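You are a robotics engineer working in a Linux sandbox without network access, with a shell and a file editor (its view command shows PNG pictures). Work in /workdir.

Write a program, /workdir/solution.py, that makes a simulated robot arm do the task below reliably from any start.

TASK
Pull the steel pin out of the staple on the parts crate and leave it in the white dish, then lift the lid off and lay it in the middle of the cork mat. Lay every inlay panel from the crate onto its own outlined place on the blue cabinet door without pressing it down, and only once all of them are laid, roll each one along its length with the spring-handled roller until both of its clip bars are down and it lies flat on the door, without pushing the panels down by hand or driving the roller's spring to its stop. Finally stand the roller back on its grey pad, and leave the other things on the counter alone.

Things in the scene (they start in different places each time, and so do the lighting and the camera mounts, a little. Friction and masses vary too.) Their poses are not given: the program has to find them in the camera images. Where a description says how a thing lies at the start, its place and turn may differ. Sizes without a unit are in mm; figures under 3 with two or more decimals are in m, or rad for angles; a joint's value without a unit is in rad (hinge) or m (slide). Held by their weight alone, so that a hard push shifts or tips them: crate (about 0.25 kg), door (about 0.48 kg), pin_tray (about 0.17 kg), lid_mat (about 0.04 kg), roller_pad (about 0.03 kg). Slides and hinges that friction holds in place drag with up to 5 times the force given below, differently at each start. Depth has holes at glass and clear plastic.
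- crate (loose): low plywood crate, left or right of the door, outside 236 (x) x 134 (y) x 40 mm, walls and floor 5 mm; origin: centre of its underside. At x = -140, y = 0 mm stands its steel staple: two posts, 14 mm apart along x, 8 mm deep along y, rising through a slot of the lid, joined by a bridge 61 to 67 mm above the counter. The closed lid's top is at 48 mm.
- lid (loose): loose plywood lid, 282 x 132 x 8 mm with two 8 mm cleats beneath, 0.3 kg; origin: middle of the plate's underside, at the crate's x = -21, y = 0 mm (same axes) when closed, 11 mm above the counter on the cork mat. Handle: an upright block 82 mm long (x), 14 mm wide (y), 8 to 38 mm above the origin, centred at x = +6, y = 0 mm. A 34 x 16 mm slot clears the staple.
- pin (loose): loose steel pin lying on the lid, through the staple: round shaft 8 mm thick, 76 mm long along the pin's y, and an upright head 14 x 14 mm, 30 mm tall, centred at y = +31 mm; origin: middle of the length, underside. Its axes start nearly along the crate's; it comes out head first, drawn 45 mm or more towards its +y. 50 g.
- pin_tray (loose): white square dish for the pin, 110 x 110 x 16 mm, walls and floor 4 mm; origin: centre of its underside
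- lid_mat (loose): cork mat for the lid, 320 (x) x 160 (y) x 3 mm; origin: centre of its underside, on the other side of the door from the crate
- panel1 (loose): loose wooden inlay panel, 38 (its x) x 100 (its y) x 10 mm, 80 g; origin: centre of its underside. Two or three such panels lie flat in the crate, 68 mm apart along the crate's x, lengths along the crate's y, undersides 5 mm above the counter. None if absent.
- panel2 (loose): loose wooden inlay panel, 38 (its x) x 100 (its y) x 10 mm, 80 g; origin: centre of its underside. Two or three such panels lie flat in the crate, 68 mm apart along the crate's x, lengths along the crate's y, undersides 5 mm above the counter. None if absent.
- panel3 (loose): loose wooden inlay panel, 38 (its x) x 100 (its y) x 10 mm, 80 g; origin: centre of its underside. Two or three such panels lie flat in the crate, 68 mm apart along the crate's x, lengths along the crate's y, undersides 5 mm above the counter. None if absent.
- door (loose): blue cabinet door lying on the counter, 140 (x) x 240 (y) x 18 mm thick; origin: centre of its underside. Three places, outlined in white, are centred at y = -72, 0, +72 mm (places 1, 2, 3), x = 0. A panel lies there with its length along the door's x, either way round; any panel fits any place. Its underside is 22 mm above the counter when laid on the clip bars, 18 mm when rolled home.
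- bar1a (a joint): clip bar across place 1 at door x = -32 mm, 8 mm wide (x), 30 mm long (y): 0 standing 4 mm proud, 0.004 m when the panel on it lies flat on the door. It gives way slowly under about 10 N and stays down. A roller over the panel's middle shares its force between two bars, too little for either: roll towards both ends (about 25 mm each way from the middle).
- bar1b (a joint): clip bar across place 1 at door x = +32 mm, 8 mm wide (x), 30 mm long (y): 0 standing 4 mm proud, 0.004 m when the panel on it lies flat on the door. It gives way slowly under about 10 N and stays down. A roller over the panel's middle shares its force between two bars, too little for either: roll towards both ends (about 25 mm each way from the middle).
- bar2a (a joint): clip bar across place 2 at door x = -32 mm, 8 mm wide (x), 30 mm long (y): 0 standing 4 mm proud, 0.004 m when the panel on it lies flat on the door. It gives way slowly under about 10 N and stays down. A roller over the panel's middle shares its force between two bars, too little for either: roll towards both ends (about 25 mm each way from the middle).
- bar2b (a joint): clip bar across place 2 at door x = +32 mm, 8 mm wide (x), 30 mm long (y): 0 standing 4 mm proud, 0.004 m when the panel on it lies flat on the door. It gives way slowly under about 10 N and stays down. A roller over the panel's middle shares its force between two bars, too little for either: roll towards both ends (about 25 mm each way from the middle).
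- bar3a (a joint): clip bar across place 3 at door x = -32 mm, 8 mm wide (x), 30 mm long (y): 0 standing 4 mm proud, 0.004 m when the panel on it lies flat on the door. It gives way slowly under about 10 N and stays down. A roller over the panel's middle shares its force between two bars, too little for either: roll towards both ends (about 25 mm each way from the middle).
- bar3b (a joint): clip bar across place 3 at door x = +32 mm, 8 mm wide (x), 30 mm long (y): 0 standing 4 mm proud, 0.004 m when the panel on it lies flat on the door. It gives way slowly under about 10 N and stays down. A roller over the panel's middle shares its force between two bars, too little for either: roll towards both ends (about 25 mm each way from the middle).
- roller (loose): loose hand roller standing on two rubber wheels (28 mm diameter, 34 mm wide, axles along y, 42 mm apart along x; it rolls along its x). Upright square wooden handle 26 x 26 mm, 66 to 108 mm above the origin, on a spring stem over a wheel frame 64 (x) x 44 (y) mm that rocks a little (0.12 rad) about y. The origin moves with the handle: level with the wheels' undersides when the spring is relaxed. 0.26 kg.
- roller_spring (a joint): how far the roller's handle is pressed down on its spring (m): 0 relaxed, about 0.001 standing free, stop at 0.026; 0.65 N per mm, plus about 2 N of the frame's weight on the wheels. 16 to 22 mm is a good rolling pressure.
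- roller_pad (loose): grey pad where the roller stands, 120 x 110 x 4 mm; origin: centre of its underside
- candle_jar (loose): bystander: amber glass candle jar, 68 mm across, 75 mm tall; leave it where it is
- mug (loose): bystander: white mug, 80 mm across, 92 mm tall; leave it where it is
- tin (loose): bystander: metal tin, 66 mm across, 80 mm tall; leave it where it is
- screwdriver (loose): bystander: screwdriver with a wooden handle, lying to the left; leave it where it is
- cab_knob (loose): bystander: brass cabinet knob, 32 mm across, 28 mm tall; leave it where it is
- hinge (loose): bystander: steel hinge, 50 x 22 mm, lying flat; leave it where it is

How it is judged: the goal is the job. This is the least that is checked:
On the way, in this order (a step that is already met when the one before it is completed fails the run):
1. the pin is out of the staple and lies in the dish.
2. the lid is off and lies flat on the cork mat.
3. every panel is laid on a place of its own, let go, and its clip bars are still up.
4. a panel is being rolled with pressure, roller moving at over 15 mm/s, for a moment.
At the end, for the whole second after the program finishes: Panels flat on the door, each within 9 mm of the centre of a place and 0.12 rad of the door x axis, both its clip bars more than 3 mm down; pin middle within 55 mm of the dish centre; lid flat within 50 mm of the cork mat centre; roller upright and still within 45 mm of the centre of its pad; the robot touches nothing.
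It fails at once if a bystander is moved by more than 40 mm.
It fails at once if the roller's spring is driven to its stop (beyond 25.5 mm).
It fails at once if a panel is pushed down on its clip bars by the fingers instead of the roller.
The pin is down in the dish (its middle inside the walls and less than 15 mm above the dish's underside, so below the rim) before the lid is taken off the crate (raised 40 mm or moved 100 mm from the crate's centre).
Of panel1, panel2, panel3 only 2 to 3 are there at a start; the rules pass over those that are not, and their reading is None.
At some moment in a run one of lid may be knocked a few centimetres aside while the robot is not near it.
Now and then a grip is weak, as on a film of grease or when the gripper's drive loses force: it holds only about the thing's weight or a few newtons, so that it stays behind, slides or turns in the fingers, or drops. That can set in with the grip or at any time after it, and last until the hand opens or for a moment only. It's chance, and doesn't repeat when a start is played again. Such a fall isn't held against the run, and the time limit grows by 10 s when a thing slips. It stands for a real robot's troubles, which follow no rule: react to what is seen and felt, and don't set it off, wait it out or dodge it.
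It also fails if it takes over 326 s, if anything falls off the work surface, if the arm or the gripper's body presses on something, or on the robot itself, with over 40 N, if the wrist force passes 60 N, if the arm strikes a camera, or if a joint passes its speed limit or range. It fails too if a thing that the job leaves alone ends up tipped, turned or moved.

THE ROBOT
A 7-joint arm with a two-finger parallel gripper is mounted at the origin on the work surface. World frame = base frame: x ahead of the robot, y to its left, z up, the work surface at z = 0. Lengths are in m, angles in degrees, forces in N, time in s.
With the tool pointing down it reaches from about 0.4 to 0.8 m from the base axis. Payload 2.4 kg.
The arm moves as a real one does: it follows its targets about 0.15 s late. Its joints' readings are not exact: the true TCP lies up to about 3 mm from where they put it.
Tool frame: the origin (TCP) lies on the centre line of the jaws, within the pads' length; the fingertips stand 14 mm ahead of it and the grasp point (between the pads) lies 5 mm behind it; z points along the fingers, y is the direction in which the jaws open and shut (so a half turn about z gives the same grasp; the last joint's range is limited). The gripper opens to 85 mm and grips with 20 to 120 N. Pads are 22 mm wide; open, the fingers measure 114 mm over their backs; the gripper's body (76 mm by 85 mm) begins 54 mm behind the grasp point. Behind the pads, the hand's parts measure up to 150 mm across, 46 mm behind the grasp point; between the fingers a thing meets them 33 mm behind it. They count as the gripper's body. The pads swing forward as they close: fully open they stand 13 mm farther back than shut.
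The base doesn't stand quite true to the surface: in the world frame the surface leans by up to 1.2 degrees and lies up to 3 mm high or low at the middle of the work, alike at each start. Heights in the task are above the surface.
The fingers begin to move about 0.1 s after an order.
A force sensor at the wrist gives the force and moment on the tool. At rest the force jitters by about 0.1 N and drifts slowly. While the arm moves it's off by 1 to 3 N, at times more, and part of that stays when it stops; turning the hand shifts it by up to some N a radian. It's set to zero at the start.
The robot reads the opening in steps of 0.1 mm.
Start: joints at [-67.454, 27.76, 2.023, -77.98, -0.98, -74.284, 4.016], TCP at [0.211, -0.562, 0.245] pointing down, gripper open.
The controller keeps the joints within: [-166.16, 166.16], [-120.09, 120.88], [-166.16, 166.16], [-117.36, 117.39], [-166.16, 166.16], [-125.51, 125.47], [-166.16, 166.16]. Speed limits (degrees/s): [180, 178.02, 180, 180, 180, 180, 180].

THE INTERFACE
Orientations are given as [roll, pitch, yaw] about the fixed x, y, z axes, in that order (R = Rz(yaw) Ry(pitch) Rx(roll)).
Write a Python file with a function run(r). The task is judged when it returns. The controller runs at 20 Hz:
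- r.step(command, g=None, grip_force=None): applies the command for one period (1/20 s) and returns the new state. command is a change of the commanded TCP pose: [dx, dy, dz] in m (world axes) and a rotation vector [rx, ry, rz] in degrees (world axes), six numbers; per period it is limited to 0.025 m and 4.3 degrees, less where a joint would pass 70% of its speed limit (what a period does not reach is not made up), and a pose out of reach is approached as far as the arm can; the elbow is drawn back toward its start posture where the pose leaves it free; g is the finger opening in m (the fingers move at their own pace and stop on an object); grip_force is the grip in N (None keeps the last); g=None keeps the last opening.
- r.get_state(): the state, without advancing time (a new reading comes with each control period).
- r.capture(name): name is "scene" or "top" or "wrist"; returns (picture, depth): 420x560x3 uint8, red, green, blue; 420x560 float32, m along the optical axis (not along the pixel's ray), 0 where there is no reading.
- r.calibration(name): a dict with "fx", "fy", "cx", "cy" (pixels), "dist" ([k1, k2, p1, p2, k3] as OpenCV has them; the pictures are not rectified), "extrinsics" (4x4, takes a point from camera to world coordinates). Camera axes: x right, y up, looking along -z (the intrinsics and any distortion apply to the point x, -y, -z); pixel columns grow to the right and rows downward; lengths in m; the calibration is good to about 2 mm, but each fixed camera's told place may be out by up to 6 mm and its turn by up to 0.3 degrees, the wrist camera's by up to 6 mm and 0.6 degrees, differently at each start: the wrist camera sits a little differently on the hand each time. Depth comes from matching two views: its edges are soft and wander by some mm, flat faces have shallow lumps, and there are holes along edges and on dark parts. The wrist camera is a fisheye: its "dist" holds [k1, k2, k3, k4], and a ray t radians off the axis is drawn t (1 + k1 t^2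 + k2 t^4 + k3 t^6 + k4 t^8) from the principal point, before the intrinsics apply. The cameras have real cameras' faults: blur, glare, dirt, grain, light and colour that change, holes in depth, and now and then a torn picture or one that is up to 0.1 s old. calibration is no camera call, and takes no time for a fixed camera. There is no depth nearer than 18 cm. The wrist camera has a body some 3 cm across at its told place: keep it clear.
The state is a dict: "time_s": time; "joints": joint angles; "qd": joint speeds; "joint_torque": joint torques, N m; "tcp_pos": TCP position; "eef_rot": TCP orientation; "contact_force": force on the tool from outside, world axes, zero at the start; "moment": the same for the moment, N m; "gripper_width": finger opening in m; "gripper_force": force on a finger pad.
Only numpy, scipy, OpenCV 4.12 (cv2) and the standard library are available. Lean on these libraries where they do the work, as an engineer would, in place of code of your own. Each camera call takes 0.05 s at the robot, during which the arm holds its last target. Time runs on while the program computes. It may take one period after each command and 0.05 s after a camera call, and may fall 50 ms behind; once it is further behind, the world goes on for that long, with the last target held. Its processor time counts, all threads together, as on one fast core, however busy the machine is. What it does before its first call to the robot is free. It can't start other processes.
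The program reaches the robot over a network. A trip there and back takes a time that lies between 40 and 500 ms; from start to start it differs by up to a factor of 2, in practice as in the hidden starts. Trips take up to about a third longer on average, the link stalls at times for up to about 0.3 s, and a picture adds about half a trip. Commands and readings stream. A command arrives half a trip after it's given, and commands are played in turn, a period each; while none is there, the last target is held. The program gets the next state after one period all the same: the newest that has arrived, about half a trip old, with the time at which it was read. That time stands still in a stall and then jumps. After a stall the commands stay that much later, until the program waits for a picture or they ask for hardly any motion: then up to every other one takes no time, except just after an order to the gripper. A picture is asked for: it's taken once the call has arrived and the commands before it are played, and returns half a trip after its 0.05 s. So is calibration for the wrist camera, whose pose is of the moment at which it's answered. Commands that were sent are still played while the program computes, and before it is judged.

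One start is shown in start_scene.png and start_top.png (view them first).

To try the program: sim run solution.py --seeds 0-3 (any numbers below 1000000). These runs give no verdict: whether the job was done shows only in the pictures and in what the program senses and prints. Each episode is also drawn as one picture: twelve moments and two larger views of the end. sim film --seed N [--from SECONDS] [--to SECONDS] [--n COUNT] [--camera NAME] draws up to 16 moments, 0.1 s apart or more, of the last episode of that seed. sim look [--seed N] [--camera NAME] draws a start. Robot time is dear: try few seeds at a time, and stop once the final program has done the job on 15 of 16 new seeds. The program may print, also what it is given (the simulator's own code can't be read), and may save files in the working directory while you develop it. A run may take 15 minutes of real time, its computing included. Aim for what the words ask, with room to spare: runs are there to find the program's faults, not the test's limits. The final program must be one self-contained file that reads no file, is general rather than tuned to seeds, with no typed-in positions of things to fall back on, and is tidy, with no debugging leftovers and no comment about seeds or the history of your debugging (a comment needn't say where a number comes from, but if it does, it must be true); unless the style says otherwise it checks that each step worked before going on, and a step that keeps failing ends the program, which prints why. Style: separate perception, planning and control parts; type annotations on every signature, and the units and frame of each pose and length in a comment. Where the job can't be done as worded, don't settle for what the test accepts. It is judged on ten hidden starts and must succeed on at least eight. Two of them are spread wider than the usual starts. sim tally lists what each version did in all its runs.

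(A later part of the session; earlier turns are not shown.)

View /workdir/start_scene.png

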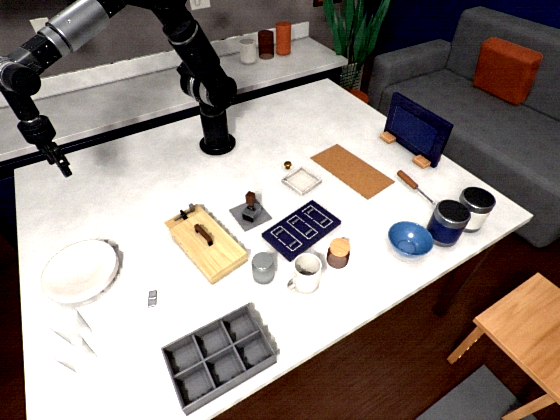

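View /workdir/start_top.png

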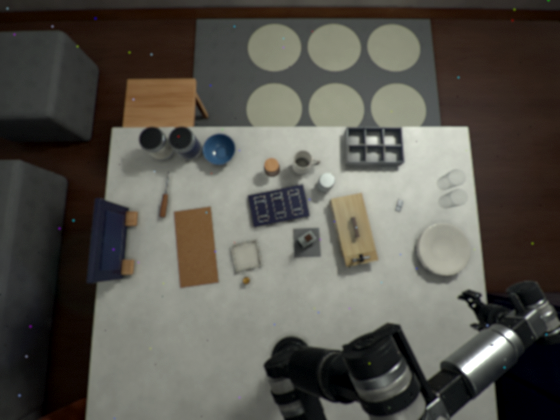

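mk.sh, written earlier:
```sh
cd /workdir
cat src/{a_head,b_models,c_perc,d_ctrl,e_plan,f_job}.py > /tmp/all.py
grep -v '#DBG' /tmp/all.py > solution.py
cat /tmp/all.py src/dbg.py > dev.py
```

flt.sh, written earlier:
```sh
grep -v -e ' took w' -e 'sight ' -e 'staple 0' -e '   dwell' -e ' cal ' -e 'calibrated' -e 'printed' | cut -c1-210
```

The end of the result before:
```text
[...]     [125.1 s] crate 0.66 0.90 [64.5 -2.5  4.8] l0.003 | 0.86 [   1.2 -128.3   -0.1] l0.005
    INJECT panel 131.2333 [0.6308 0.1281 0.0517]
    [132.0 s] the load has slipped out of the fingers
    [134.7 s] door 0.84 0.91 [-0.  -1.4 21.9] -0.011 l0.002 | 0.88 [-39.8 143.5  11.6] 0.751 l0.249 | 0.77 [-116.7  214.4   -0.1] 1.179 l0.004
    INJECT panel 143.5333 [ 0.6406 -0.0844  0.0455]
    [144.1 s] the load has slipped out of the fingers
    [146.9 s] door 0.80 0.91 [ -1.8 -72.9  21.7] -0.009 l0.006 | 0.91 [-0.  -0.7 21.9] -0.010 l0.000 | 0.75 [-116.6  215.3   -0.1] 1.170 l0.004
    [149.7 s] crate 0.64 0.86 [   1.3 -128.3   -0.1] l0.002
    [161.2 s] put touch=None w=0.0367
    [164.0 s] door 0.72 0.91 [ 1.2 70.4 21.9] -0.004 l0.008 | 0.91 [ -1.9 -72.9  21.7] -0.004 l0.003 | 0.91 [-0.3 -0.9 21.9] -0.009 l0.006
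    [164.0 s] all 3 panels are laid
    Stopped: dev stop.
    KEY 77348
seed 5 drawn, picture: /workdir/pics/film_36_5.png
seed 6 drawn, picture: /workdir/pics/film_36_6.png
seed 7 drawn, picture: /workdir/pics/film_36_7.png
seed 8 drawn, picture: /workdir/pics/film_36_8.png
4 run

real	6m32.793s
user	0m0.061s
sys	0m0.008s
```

```bash
cd /workdir; python3 tl.py 81048 65.5 67.5 1 | cut -c1-90; cat > v.py <<'E'
from dl import *
R,V=load('53427')
ids=[i for i,v in enumerate(R['views']) if v['t']>35][:4]
R2,V2=load('81048');k=[i for i,v in enumerate(R2['views']) if v['t']>62][0]
sheet([R['views'][i]['im'][...,::-1] for i in ids]+[hm(V[i],.045) for i in ids],'a.png',4)
R3,V3=load('50080');ids=[i for i,v in enumerate(R3['views']) if v['t']>37][:4]
sheet([R3['views'][i]['im'][...,::-1] for i in ids]+[R2['views'][k]['im'][...,::-1],hm(V2[k],.07)],'b.png',3)
E
python3 v.py
```

View /workdir/a.png

View /workdir/b.png

```text
65.52 [ 459.8 -298.4   73.1] [ 1.  -0.3  0.4] w51.9 gf0 [ 0.    0.   -5.36] qd20.1 
65.58 [ 459.6 -298.2   62.9] [0.5 0.2 0.4] w51.9 gf0 [ 0.    0.   -3.57] qd19.0 
65.62 [ 459.3 -298.    54.7] [ 0.1 -0.5 -0.1] w51.9 gf0 [ 0.    0.   -1.79] qd16.7 
65.74 [ 458.7 -297.9   41.1] [ 0.5 -0.1 -0.3] w51.9 gf0 [0. 0. 0.] qd8.6 
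65.78 [ 458.6 -297.9   39. ] [ 0.6 -0.1 -0.2] w51.9 gf0 [0. 0. 0.] qd6.0 
65.84 [ 458.7 -298.2   37. ] [ 0.8 -0.  -0.1] w51.9 gf0 [0. 0. 0.] qd3.0 
65.88 [ 458.9 -298.5   36.7] [ 0.9 -0.3  0.5] w51.9 gf0 [0. 0. 0.] qd3.1 
65.94 [ 458.9 -298.8   36.1] [ 0.7 -0.   0.3] w51.9 gf0 [0. 0. 0.] qd3.6 
65.99 [ 458.9 -298.7   35.8] [0.8 0.  0.2] w51.9 gf0 [0. 0. 0.] qd4.1 
66.03 [ 458.9 -298.7   35.8] [ 0.7 -0.   0.3] w51.9 gf0 [0. 0. 0.] qd4.0 
66.08 [ 459.  -298.6   35.8] [0.8 0.1 0.3] w51.9 gf0 [0. 0. 0.] qd3.8 
66.13 [ 459.  -298.6   36. ] [0.6 0.1 0.5] w51.9 gf0 [ 0.04  0.05 -0.74] qd3.7 
66.18 [ 459.1 -298.6   36.1] [0.8 0.1 0.3] w51.9 gf0 [ 0.04  0.05 -0.74] qd3.7 
66.24 [ 459.1 -298.7   36.1] [0.6 0.1 0.3] w51.9 gf0 [ 0.04  0.05 -0.74] qd3.7 
66.29 [ 459.2 -298.7   35.8] [1.  0.  0.3] w51.9 gf0 [ 0.04  0.05 -0.74] qd3.7 
66.33 [ 459.2 -298.7   35.4] [ 1.2 -0.1  0. ] w51.9 gf0 [ 0.04  0.05 -0.74] qd3.9 
66.39 [ 459.2 -298.6   34.6] [ 0.8  0.  -0. ] w51.9 gf0 [ 0.04  0.05 -0.74] qd3.9 
66.43 [ 459.2 -298.6   34.1] [0.5 0.  0.2] w51.9 gf0 [ 0.04  0.05 -0.74] qd3.9 
66.48 [ 459.3 -298.5   33.4] [0.4 0.1 0.3] w51.9 gf0 [ 0.04  0.05 -0.74] qd3.6 
66.53 [ 459.4 -298.5   32.8] [ 0.5 -0.2  0.7] w51.9 gf0 [ 0.04  0.05 -0.74] qd3.6 
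66.58 [ 459.5 -298.5   32.3] [ 0.5 -0.1  3.2] w51.9 gf1 [ 0.04  0.05 -0.74] qd3.4 
66.64 [ 459.6 -298.6   31.8] [0.7 0.4 6.6] w51.9 gf2 [ 0.04  0.05 -0.74] qd3.3 
66.68 [ 459.7 -298.7   31.4] [0.8 0.6 9.1] w51.9 gf3 [ 0.11 -0.21  2.06] qd3.2 
66.73 [ 460.3 -298.7   30.7] [ 1.5 -0.4  0. ] w51.9 gf0 [ 0.11 -0.21  2.06] qd3.6 
66.84 [ 459.9 -298.3   29.7] [1.8 0.1 0.7] w51.9 gf1 [0. 0. 0.] qd2.8 
66.89 [ 460.  -298.4   30. ] [ 1.   0.1 -0.5] w51.9 gf0 [0. 0. 0.] qd2.0 
66.95 [ 459.9 -298.5   30.7] [ 1.8  0.1 -1. ] w51.9 gf0 [0. 0. 0.] qd2.0 
67.00 [ 459.9 -298.6   31.1] [ 1.6 -0.  -1. ] w51.9 gf0 [0. 0. 0.] qd2.2 
67.04 [ 459.8 -298.6   31.4] [ 1.7 -0.2 -0.9] w51.9 gf0 [0. 0. 0.] qd2.4 
67.09 [ 459.8 -298.6   31.6] [ 1.6 -0.2 -1.1] w51.9 gf0 [0. 0. 0.] qd2.3 
67.15 [ 459.8 -298.6   31.7] [ 1.5 -0.2 -1. ] w51.9 gf0 [0. 0. 0.] qd2.6 
67.19 [ 459.7 -298.6   31.8] [ 1.5 -0.3 -1. ] w51.9 gf0 [0. 0. 0.] qd2.6 0.052
67.32 [ 459.6 -298.6   32. ] [ 1.  -0.2 -0.1] w51.9 gf0 [0. 0. 0.] qd2.4 
67.36 [ 459.6 -298.5   32. ] [ 1.  -0.2 -0.1] w51.9 gf0 [0. 0. 0.] qd1.7 
67.41 [ 459.5 -298.5   32.1] [ 1.  -0.2  0. ] w51.9 gf0 [0. 0. 0.] qd1.8 
67.46 [ 459.5 -298.6   32.1] [ 1.1 -0.2 -0. ] w51.9 gf0 [0. 0. 0.] qd1.8
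```

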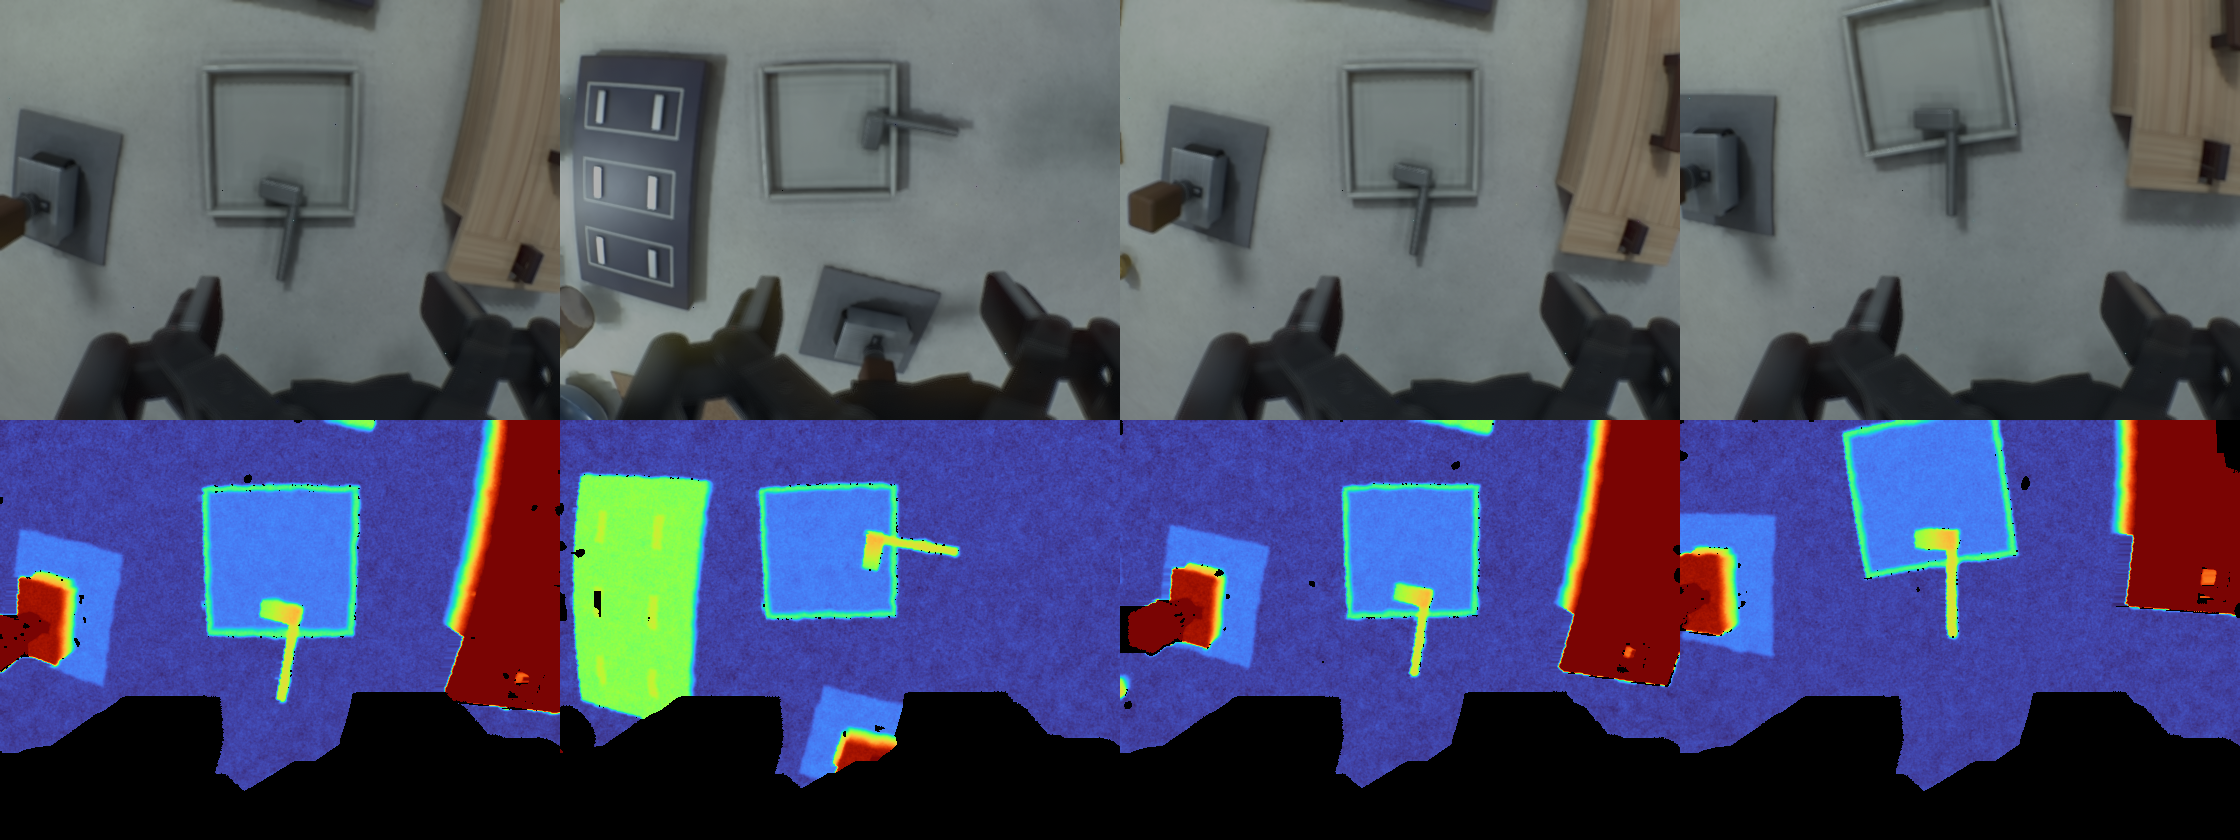

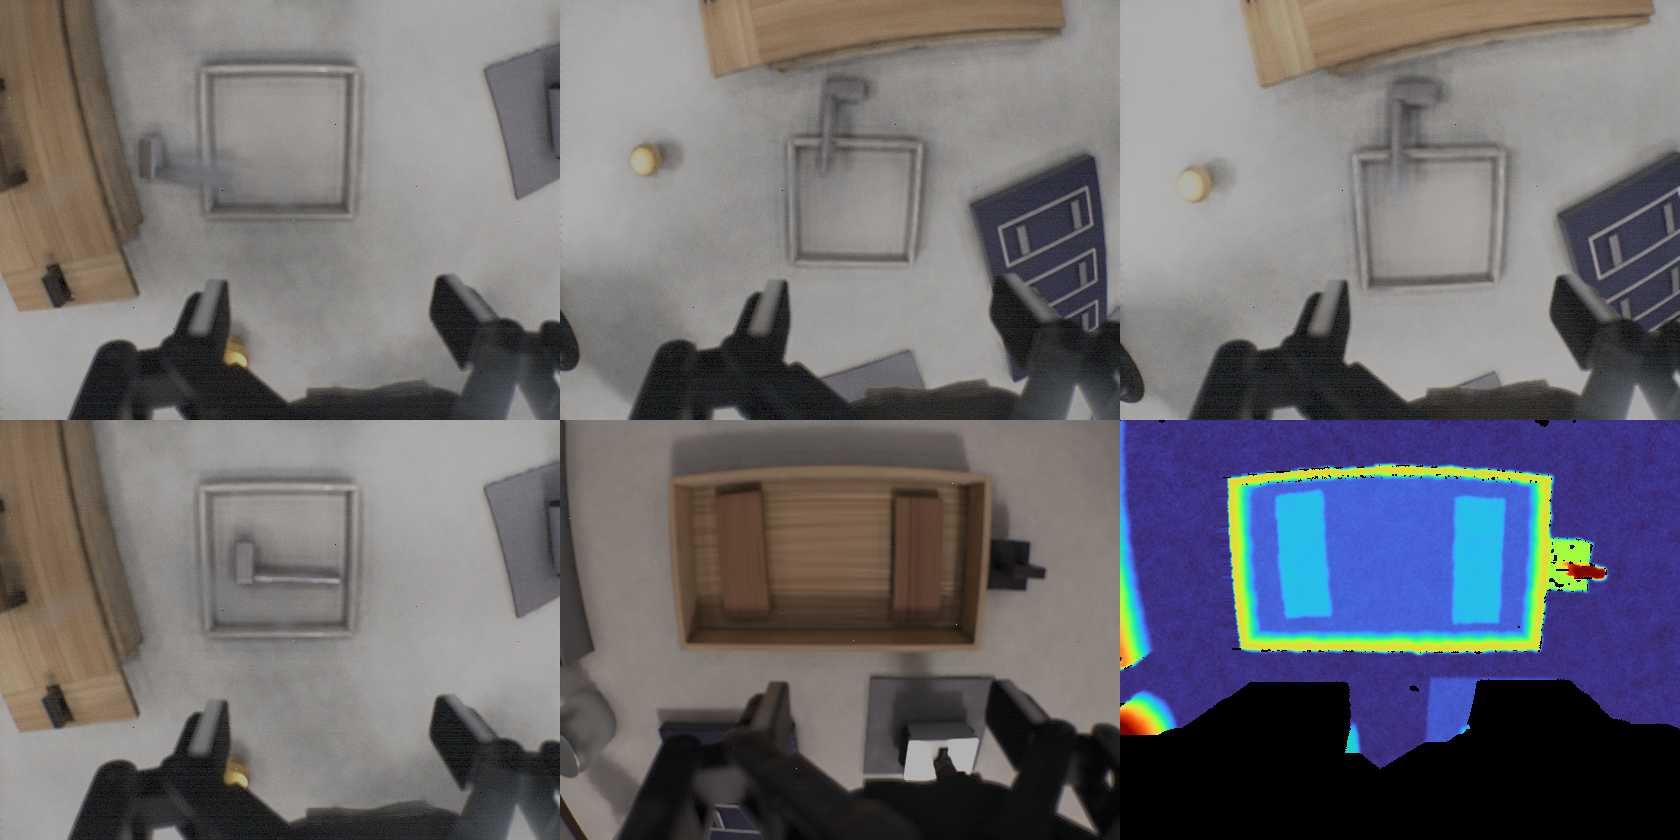

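```bash
cd /workdir; python3 - <<'E'
from ed import *
sub(pc,"for level in (0.0, DISH_FLOOR, DOOR_TOP, LID_CLOSED + LID_THICK):","for level in (*np.linspace(0, DOOR_TOP + BAR_PROUD, 6), LID_CLOSED + LID_THICK):")
sub(pc,"on anything it could lie on.","on or across anything low or on the lid.")
sub(pl,"width=PANEL_WIDTH, opening=0.052","width=PANEL_WIDTH, opening=0.047")
sub(pl,"(0.052, 0.045)","(0.047, 0.043)")
sub(pl,"(z > 0.045) & (x < 0.025) & (y < 0.055) | (z > 0.060) & (x < 0.045) & (y < 0.075)","(z > 0.040) & (x < 0.020) & (y < grasp.opening / 2 + 0.033) | (z > 0.066) & (x < 0.045) & (y < 0.075)")
sub(pl,"opening=0.022, slack=0.005","opening=0.024, slack=0.012")
sub(pl,"opening=0.044, slack=0.009","opening=0.044, slack=0.012")
span(j,"    def find_staple","        beside_staple",'''    def find_crate(self) -> None:
        """Update the pose of the closed crate, telling its ends apart by the staple."""
        for _ in range(TRIES):
            view, counter = self.find_lid([self.layout.lid])
            ends = [self.layout.lid @ pose(yaw=turn) for turn in (0, np.pi)]
            scores = [locate(view, STAPLE, end @ pose(STAPLE_X, 0, LID_THICK), 0.008, 0.0).score for end in ends]
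            self.say(f'staple {scores}') #DBG
            if max(scores) > 0.25:
                self.layout.crate = onto(counter, ends[int(np.argmax(scores))] @ pose(CRATE_X))
                return
        raise StepFailed("the staple is not seen on the lid")

    def find_pin_at_staple(self) -> tuple[View, Pose, Pose] | None:
        """A view of the pin standing on the closed lid, its pose and the staple's; None if it is not there."""
        for distance in (0.22, 0.25):
            self.find_crate()
            staple = self.layout.crate @ pose(STAPLE_X - CRATE_X)
            view, _ = self.look(staple @ pose(y=0.02, yaw=np.pi / 2), LID_CLOSED + LID[1].top, distance)
            staple = onto(seat(view, LID[0], self.layout.lid), staple, LID_THICK)
            seen = locate(view, STAPLE, staple, 0.03, 0.0)
            if seen.score > 0.5:
                staple[:3, 3] = seen.pose[:3, 3]
            pin = locate(view, PIN, staple @ pose(y=0.02), 0.05, 0.8)
            self.say(f'pin {pin.score:.2f} st {seen.score:.2f} {relative(staple,pin.pose)[:3,3]*1000} {yaw_of(relative(staple,pin.pose)):.3f}') #DBG
            if pin.score > 0.5:
                return view, pin.pose, staple
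        return None

    def find_loose_pin(self) -> tuple[View, Pose, Shape]:
        """A view of the pin wherever it fell, its pose and the way it lies."""
''')
sub(j,"abs(across) > 0.015 or abs(up) > 0.01 or not -0.055 < along < 0.04","abs(across) > 0.025 or along < -0.055")
sub(j,"across, along, up = relative(pin, staple)[:3, 3]","across, along = relative(pin, staple)[:2, 3]")
sub(j,'''            staple = self.find_staple() if closed and at_crate else None
            view, pin, shape = self.find_pin(staple)
''','''            if closed and at_crate and (found := self.find_pin_at_staple()) is not None:
                (view, pin, staple), shape = found, PIN
            else:
                (view, pin, shape), staple = self.find_loose_pin(), None
''')
sub(m,"STAPLE: Shape = (Face((0.026, 0.008), STAPLE_TOP - LID_CLOSED, (STAPLE_X, 0.0), soft=0.006),)","STAPLE: Shape = (Face((0.026, 0.008), STAPLE_TOP - LID_CLOSED - LID_THICK, soft=0.006),)   # origin on the lid's top")
E
cat > v.py <<'E'
from dl import *
for key,t0 in(('53427',35),('50080',37)):
  R,V=load(key)
  for i in [i for i,v in enumerate(R['views']) if v['t']>t0][:4]:
    t=time.process_time();g=V[i].counter(C0,.0006);m,s=find_fallen_pin(V[i],g,V[i].camera@pose(z=-.25)@pose(y=-.03) );print(m.score,relative(g,m.pose)[:3,3],s is PIN,time.process_time()-t)
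E
python3 v.py
cat > mk2.sh <<'E'
bash mk.sh; (cat dev.py; echo "PLAN=$1;STOP=${2:-False};SALT=${3:-0}"; cat src/inj.py) > inj.py
E
bash mk2.sh "dict(lid=1,roller=1,press=1)"; time sim run inj.py --seeds 9-12 > o1.txt; bash flt.sh < o1.txt
```

```text
0.5630044937133789 [-0.1433 -0.1208  0.0088] False 1.121179412
0.5794705152511597 [-0.1433 -0.1208  0.0088] False 0.927557814
0.5832970142364502 [-0.144  -0.1209  0.0088] False 1.0546674650000005
0.5554667711257935 [-0.1447 -0.1204  0.0088] False 1.2076429160000002
0.5166829824447632 [-0.0813  0.1409  0.    ] False 1.1300391120000004
0.5156886577606201 [-0.0788  0.1398  0.    ] False 1.026350131000001
0.4980086088180542 [-0.0789  0.1401  0.    ] False 1.1251475190000004
0.7550839185714722 [-0.088   0.0666  0.    ] False 1.2289437280000008
seed 9: ran (205.67 s, 9.31 s of it while the program computed)
  peaks (forces smoothed over 0.04 s; joint_speed as a share of its limit): {'wrist_N': 23.27, 'joint_speed': 0.41}
    [ 17.7 s] touch -3.16 trip 0.110
    [ 24.8 s] lid 0.87 [ 0.5461 -0.2803  0.0417] 0.0398 lean 0.000 yaw 0.105
    [ 24.8 s] staple [0.7839226126670837, 0.0]
    [ 26.6 s] pin 0.72 st 0.76 [1.1668 6.6709 0.    ] -0.008
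    [ 39.3 s] put touch=[ 0.0222 -0.3744 -0.0827] w=0.0130
    [ 43.2 s] the pin lies in the dish
    [ 45.6 s] lid 0.86 [ 0.5462 -0.2805  0.0417] 0.0398 lean 0.000 yaw 0.105
    INJECT lid 55.3333 [0.4968 0.2919 0.1602]
    [ 55.9 s] the load has slipped out of the fingers
    [ 58.7 s] lid 0.76 [0.4556 0.2761 0.0107] 0.0108 lean 0.000 yaw -0.086
    [ 58.7 s] mat 0.40 moved 0.0010 lid off 0.0450
    [ 70.9 s] put touch=[-0.0899 -0.04   -0.2172] w=0.0130
    [ 74.7 s] lid 0.76 [0.4908 0.3033 0.0093] 0.0109 lean 0.001 yaw -0.147
    [ 74.7 s] mat 0.34 moved 0.0005 lid off 0.0012
    [ 74.7 s] the lid lies on the mat
    [ 78.3 s] crate 0.58 0.91 [-65.6  -1.8   4.9] l0.003 | 0.87 [2.1 4.9 4.8] l0.005
    [ 89.6 s] put touch=[0.6294 0.0241 0.6969] w=0.0376
    [ 92.5 s] door 0.86 0.92 [ 0.7 70.5 21.8] 0.002 l0.003
    [ 94.9 s] crate 0.59 0.85 [2.2 5.2 4.8] l0.003
    [105.2 s] put touch=[0.1929 0.018  0.6604] w=0.0366
    [107.8 s] door 0.80 0.91 [ 0.6 70.5 21.8] 0.000 l0.003 | 0.90 [ 0.3 -0.9 21.8] -0.001 l0.003
    [110.3 s] crate 0.59 
    [111.7 s] crate 0.57 
    [111.7 s] all 2 panels are laid
    [114.1 s] roller 0.63 [ 0.5059 -0.1151  0.004 ] h 0.0024 lean 0.017
    [114.1 s] pad 0.72
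    INJECT roller 120.2167 [ 0.553  -0.0718  0.1195]
    [120.7 s] the load has slipped out of the fingers
    [124.1 s] roller 0.63 [ 0.5545 -0.0679  0.0006] h 0.0001 lean 0.104
    [136.6 s] roll touch True squeeze 3.8 surface 4.5 proud 3.8
    INJECT press
    [138.9 s] the roller has slid in the fingers
    [143.1 s] roll touch True squeeze 4.5 surface 1.7 proud 3.8
    [157.3 s] put touch=None w=0.0249
    [161.1 s] roller 0.64 [ 0.4981 -0.1205  0.004 ] h 0.0025 lean 0.004
    [161.1 s] the roller stands on its pad
    [163.2 s] door 0.80 0.92 [ 2.1 70.8 18. ] 0.004 l0.003 | 0.90 [ 0.5 -0.9 21.8] 0.000 l0.004
    [163.2 s] gaps [-0.0787  0.0361  3.7158  3.7748]
    [165.0 s] roller 0.65 [ 0.4983 -0.1203  0.0041] h 0.0025 lean 0.007
    [177.1 s] roll touch True squeeze 2.8 surface 4.0 proud 3.8
    [194.2 s] put touch=[0.2752 0.0179 0.7382] w=0.0249
    [197.7 s] roller 0.64 [ 0.4975 -0.1217  0.0036] h 0.0025 lean 0.004
    [197.7 s] the roller stands on its pad
    [199.8 s] door 0.80 0.92 [ 0.1 -2.1 17.8] -0.002 l0.003 | 0.92 [ 1.7 70.8 17.9] 0.005 l0.003
    [199.8 s] gaps [-0.1677 -0.1591 -0.1477  0.0039]
    [199.8 s] every panel lies flat
    [201.6 s] the pin lies in the dish
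    [203.7 s] lid 0.78 [0.4911 0.3032 0.0096] 0.0109 lean 0.001 yaw -0.145
    [203.7 s] mat 0.34 moved 0.0004 lid off 0.0012
    [203.7 s] the lid lies on the mat
    Done.
    KEY 77738
seed 10: ran (286.09 s, 10.16 s of it while the program computed)
  peaks (forces smoothed over 0.04 s; joint_speed as a share of its limit): {'wrist_N': 18.5, 'joint_speed': 0.41}
    [ 17.1 s] touch 2.93 trip 0.140
    [ 24.6 s] lid 0.77 [0.5262 0.2757 0.0381] 0.0400 lean 0.000 yaw -0.139
    [ 24.6 s] staple [0.8002228140830994, 0.0]
    [ 26.4 s] pin 0.70 st 0.82 [0.7441 5.4374 0.    ] -0.031
    [ 41.1 s] put touch=[-0.2923 -0.2674 -0.5658] w=0.0130
    [ 43.9 s] the pin lies in the dish
    [ 46.5 s] lid 0.78 [0.5263 0.2756 0.038 ] 0.0400 lean 0.001 yaw -0.142
    INJECT lid 56.75 [ 0.5308 -0.2237  0.1638]
    [ 57.3 s] the load has slipped out of the fingers
    [ 60.1 s] lid 0.78 [ 0.518  -0.2667  0.0153] 0.0133 lean 0.034 yaw -0.241
    [ 60.1 s] mat 0.33 moved 0.0005 lid off 0.0265
    [ 72.0 s] put touch=[ 0.1501  0.777  -0.1361] w=0.0132
    [ 75.6 s] lid 0.78 [ 0.5278 -0.2906  0.0127] 0.0109 lean 0.001 yaw -0.208
    [ 75.6 s] mat 0.34 moved 0.0005 lid off 0.0010
    [ 75.6 s] the lid lies on the mat
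    [ 79.4 s] crate 0.67 0.92 [ 2.  -2.1  4.9] l0.003 | 0.91 [-66.1  -4.1   5. ] l0.006 | 0.90 [66.7 -2.5  4.8] l0.003
    [ 84.3 s] the load has slipped out of the fingers
    [ 87.5 s] door 0.94 
    [ 89.8 s] crate 0.68 0.91 [ 0.9 -2.7  4.9] l0.006 | 0.91 [-66.1  -4.    5. ] l0.005 | 0.91 [66.6 -2.5  4.9] l0.005
    [100.2 s] put touch=None w=0.0367
    [102.9 s] door 0.87 0.91 [ -0.3 -71.9  21.9] -0.005 l0.001
    [105.1 s] crate 0.66 0.91 [66.7 -2.   4.8] l0.005 | 0.89 [-66.1  -3.8   5. ] l0.008
    [115.1 s] put touch=[ 0.2721 -0.0856 -0.1585] w=0.0367
    [118.0 s] door 0.80 0.92 [ -0.3 -71.9  21.9] -0.000 l0.002 | 0.90 [-0.2 -0.6 21.9] 0.004 l0.001
    [120.2 s] crate 0.69 0.90 [-66.2  -3.8   5. ] l0.010
    [130.3 s] put touch=[0.2501 0.0945 0.1072] w=0.0367
    [133.2 s] door 0.72 0.92 [-0.6 71.  22. ] -0.003 l0.003 | 0.91 [ -0.4 -71.9  21.9] -0.002 l0.003 | 0.90 [-0.2 -0.5 21.9] 0.007 l0.003
    [133.2 s] all 3 panels are laid
    [135.5 s] roller 0.70 [0.425  0.1194 0.0037] h 0.0031 lean 0.012
    [135.5 s] pad 0.70
    INJECT roller 141.7 [0.4564 0.0829 0.1196]
    [142.3 s] the load has slipped out of the fingers
    [145.8 s] roller 0.68 [0.4593 0.0752 0.003 ] h 0.0030 lean 0.004
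    [156.0 s] roll touch True squeeze 2.5 surface 8.1 proud 3.9
    [156.0 s] the roller has slid in the fingers
    [159.0 s] roll touch True squeeze 2.4 surface 4.7 proud 3.9
    INJECT press
    [161.1 s] the roller has slid in the fingers
    [165.5 s] roll touch True squeeze 2.5 surface 2.9 proud 3.9
    [177.7 s] roll touch True squeeze 3.3 surface 2.8 proud 4.0
    [191.6 s] put touch=[-0.1628  0.3577 -0.5179] w=0.0249
    [195.3 s] roller 0.62 [0.4195 0.1067 0.0036] h 0.0031 lean 0.021
    [195.3 s] the roller stands on its pad
    [197.5 s] door 0.75 0.92 [-0.3 71.1 18.1] -0.001 l0.004 | 0.91 [ -0.3 -72.   21.9] 0.005 l0.005 | 0.90 [-65.2  -2.8  17.9] 0.014 l0.002
    [197.5 s] a panel is no longer on its place
    [206.9 s] put touch=None w=0.0367
    [209.5 s] door 0.73 0.92 [-0.3 71.2 18.1] -0.002 l0.002 | 0.91 [-0.9 -0.1 19.5] -0.002 l0.035 | 0.91 [ -0.1 -71.8  21.9] 0.001 l0.006
    [209.5 s] gaps [0.1196 0.0447 2.5547 0.3724 3.8831 3.7532]
    [211.4 s] roller 0.62 [0.4197 0.1064 0.0039] h 0.0032 lean 0.007
    [223.1 s] roll touch True squeeze 2.2 surface 3.8 proud 3.9
    [239.3 s] roll touch True squeeze 4.4 surface 1.4 proud 1.5
    [256.9 s] put touch=[ 0.306  -0.4186  0.8701] w=0.0249
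    [260.6 s] roller 0.62 [0.4197 0.1095 0.004 ] h 0.0031 lean 0.017
    [260.6 s] the roller stands on its pad
    [262.9 s] door 0.74 0.92 [  0.1 -72.9  18. ] 0.002 l0.002 | 0.92 [-0.2 71.2 18. ] -0.002 l0.001 | 0.91 [-1.9  1.5 17.9] -0.001 l0.008
    [262.9 s] gaps [-0.0422 -0.0989  0.0697 -0.0122 -0.0886 -0.2034]
    [262.9 s] every panel lies flat
    [264.6 s] the pin lies in the dish
    [267.1 s] lid 0.74 [ 0.5549 -0.2421  0.0122] 0.0109 lean 0.000 yaw -0.020
    [267.1 s] mat 0.46 moved 0.0008 lid off 0.0562
    [280.3 s] put touch=[ 0.0456 -0.1143 -0.2354] w=0.0132
    [284.2 s] lid 0.77 [ 0.5287 -0.2921  0.013 ] 0.0109 lean 0.001 yaw -0.206
    [284.2 s] mat 0.34 moved 0.0005 lid off 0.0007
    [284.2 s] the lid lies on the mat
    Done.
    KEY 43419
seed 11: ran (131.27 s, 7.12 s of it while the program computed)
  peaks (forces smoothed over 0.04 s; joint_speed as a share of its limit): {'wrist_N': 20.79, 'joint_speed': 0.4}
    [ 16.3 s] touch 1.92 trip 0.120
    [ 24.7 s] lid 0.78 [0.4769 0.2257 0.0391] 0.0400 lean 0.000 yaw -0.192
    [ 24.7 s] staple [0.8350861668586731, 0.0]
    [ 26.6 s] pin 0.72 st 0.89 [-0.2938  1.6434  0.    ] 0.010
    [ 40.8 s] put touch=[-0.0933 -0.3732  0.506 ] w=0.0130
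    [ 43.5 s] the pin lies in the dish
    [ 46.1 s] lid 0.79 [0.4704 0.2395 0.0391] 0.0400 lean 0.001 yaw -0.202
    INJECT lid 56.15 [ 0.4501 -0.2776  0.1647]
    [ 56.8 s] the load has slipped out of the fingers
    [ 60.4 s] lid 0.78 [ 0.43   -0.3129  0.0145] 0.0110 lean 0.000 yaw -0.449
    [ 60.4 s] mat 0.35 moved 0.0001 lid off 0.0223
    [ 72.7 s] put touch=[-0.1251 -0.3387 -0.1407] w=0.0132
    [ 76.3 s] lid 0.78 [ 0.445  -0.2973  0.0139] 0.0109 lean 0.000 yaw -0.466
    [ 76.3 s] mat 0.35 moved 0.0005 lid off 0.0004
    [ 76.3 s] the lid lies on the mat
    [ 80.2 s] crate 0.66 0.92 [-0.  -1.9  5. ] l0.003 | 0.88 [70.  -4.8  4.9] l0.002
    [ 91.5 s] put touch=[ 0.2125 -0.2128  0.0138] w=0.0367
    [ 94.2 s] door 0.88 0.91 [ -1.  -72.6  22. ] -0.003 l0.002
    [ 96.2 s] crate 0.68 0.87 [69.9 -4.9  4.9] l0.004
    [106.3 s] put touch=None w=0.0367
    [108.9 s] door 0.81 0.91 [ -0.7 -72.3  21.9] -0.006 l0.004 | 0.90 [-0.2 -0.6 21.9] 0.010 l0.005
    [111.4 s] crate 0.68 
    [112.7 s] crate 0.67 
    [112.7 s] all 2 panels are laid
    [115.0 s] roller 0.69 [0.4266 0.0771 0.0039] h 0.0029 lean 0.012
    [115.0 s] pad 0.69
    INJECT roller 122.5583 [ 0.5283 -0.0491  0.1214]
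    [123.1 s] the load has slipped out of the fingers
    Stopped: the roller is not seen standing.
    KEY 44453
seed 12: ran (249.03 s, 10.32 s of it while the program computed)
  peaks (forces smoothed over 0.04 s; joint_speed as a share of its limit): {'wrist_N': 13.36, 'joint_speed': 0.5}
    trim 5.0583 [-0.0001 -0.0016  0.0015] 0.003213302931060252 [  3.5969  29.6811  14.1452 -73.256   -7.5111 -78.5244 108.2953]
    [ 17.8 s] touch -4.41 trip 0.088
    [ 25.5 s] lid 0.78 [ 0.4933 -0.2386  0.0422] 0.0398 lean 0.000 yaw -0.137
    [ 25.5 s] staple [0.6479854583740234, 0.0]
    [ 27.3 s] pin 0.73 st 0.74 [1.3409 7.441  0.    ] -0.002
    [ 39.4 s] put touch=[ 0.0263 -0.1316 18.2074] w=0.0129
    [ 42.9 s] the pin lies in the dish
    [ 45.7 s] lid 0.77 [ 0.4932 -0.2385  0.0422] 0.0398 lean 0.000 yaw -0.138
    INJECT lid 54.7917 [ 0.5084 -0.0851  0.1545]
    [ 55.3 s] the load has slipped out of the fingers
    [ 58.3 s] lid 0.73 [ 0.4889 -0.0857  0.0247] 0.0232 lean 0.276 yaw 0.133
    [ 62.2 s] lid 0.87 [ 0.4883 -0.087   0.0245] 0.0230 lean 0.276 yaw 0.136
    [ 71.7 s] the load has slipped out of the fingers
    [ 75.0 s] lid 0.85 [ 0.4882 -0.0869  0.0243] 0.0229 lean 0.275 yaw 0.135
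    [ 92.7 s] put touch=[-0.2517  0.1772 -0.0179] w=0.0130
    [ 96.4 s] lid 0.77 [0.5424 0.3993 0.0078] 0.0109 lean 0.001 yaw -0.063
    [ 96.4 s] mat 0.35 moved 0.0003 lid off 0.0015
    [ 96.4 s] the lid lies on the mat
    [100.5 s] crate 0.63 0.91 [2.  2.2 4.9] l0.002 | 0.91 [69.3 -0.7  4.8] l0.001 | 0.90 [-65.6  -4.    5. ] l0.003
    [111.4 s] put touch=[0.3749 0.2911 1.215 ] w=0.0366
    [114.4 s] door 0.87 0.91 [-0.  71.  21.9] -0.005 l0.004
    [116.7 s] crate 0.64 0.91 [69.3 -0.4  4.8] l0.002 | 0.91 [-65.6  -3.9   5. ] l0.003
    [126.7 s] put touch=[0.6696 0.3276 0.5478] w=0.0367
    [129.5 s] door 0.79 0.92 [ 0.1 71.  21.8] -0.004 l0.001 | 0.89 [ 0.7 -0.1 21.8] -0.004 l0.004
    [131.8 s] crate 0.64 0.90 [-65.5  -4.    4.9] l0.001
    [142.4 s] put touch=[0.7229 0.1476 0.698 ] w=0.0366
    [145.1 s] door 0.71 0.91 [ 0.2 71.  21.9] -0.003 l0.004 | 0.91 [  1.5 -71.6  22. ] -0.002 l0.002 | 0.89 [ 0.9  0.1 21.8] -0.005 l0.003
    [145.1 s] all 3 panels are laid
    [146.9 s] roller 0.63 [ 0.4368 -0.0002  0.0044] h 0.0028 lean 0.013
    [146.9 s] pad 0.66
    INJECT roller 152.7583 [0.4787 0.0064 0.1201]
    [153.4 s] the load has slipped out of the fingers
    [156.8 s] roller 0.61 [0.4896 0.0075 0.0026] h 0.0021 lean 0.132
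    [168.4 s] roll touch True squeeze 4.1 surface 4.6 proud 3.8
    INJECT press
    [172.8 s] the roller has slid in the fingers
    [176.7 s] roll touch True squeeze 4.0 surface 1.8 proud 3.8
    [188.5 s] roll touch True squeeze 3.2 surface 5.0 proud 3.9
    [202.6 s] put touch=[-0.2342 -0.026  -0.1539] w=0.0249
    [206.4 s] roller 0.65 [ 0.4289 -0.0108  0.0044] h 0.0028 lean 0.023
    [206.4 s] the roller stands on its pad
    [208.5 s] door 0.73 0.92 [-0.4 70.4 17.9] -0.004 l0.003 | 0.90 [ 4.6 -0.4 17.9] -0.007 l0.002 | 0.90 [  1.2 -71.5  21.9] -0.005 l0.003
    [208.5 s] gaps [-0.0827 -0.1878 -0.06   -0.1943  3.9643  3.9011]
    [210.4 s] roller 0.62 [ 0.4288 -0.0111  0.0046] h 0.0028 lean 0.016
    [220.2 s] roll touch True squeeze 2.8 surface 4.2 proud 3.9
    [237.6 s] put touch=[ 0.0168 -0.0895  0.0486] w=0.0249
    [241.2 s] roller 0.63 [ 0.4288 -0.0113  0.0047] h 0.0028 lean 0.016
    [241.2 s] the roller stands on its pad
    [243.3 s] door 0.73 0.91 [  0.9 -71.7  18. ] -0.003 l0.002 | 0.91 [-0.6 70.5 17.9] 0.003 l0.007 | 0.91 [ 4.4 -0.4 17.9] -0.006 l0.002
    [243.3 s] gaps [-0.0274 -0.0392 -0.1082 -0.152  -0.0695 -0.1901]
    [243.3 s] every panel lies flat
    [245.1 s] the pin lies in the dish
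    [247.1 s] lid 0.77 [0.5428 0.3991 0.008 ] 0.0109 lean 0.000 yaw -0.062
    [247.1 s] mat 0.35 moved 0.0004 lid off 0.0015
    [247.1 s] the lid lies on the mat
    Done.
    KEY 57273
seed 9 drawn, picture: /workdir/pics/film_40_9.png
seed 10 drawn, picture: /workdir/pics/film_40_10.png
seed 11 drawn, picture: /workdir/pics/film_40_11.png
seed 12 drawn, picture: /workdir/pics/film_40_12.png
4 run

real	10m15.439s
user	0m0.044s
sys	0m0.017s
```

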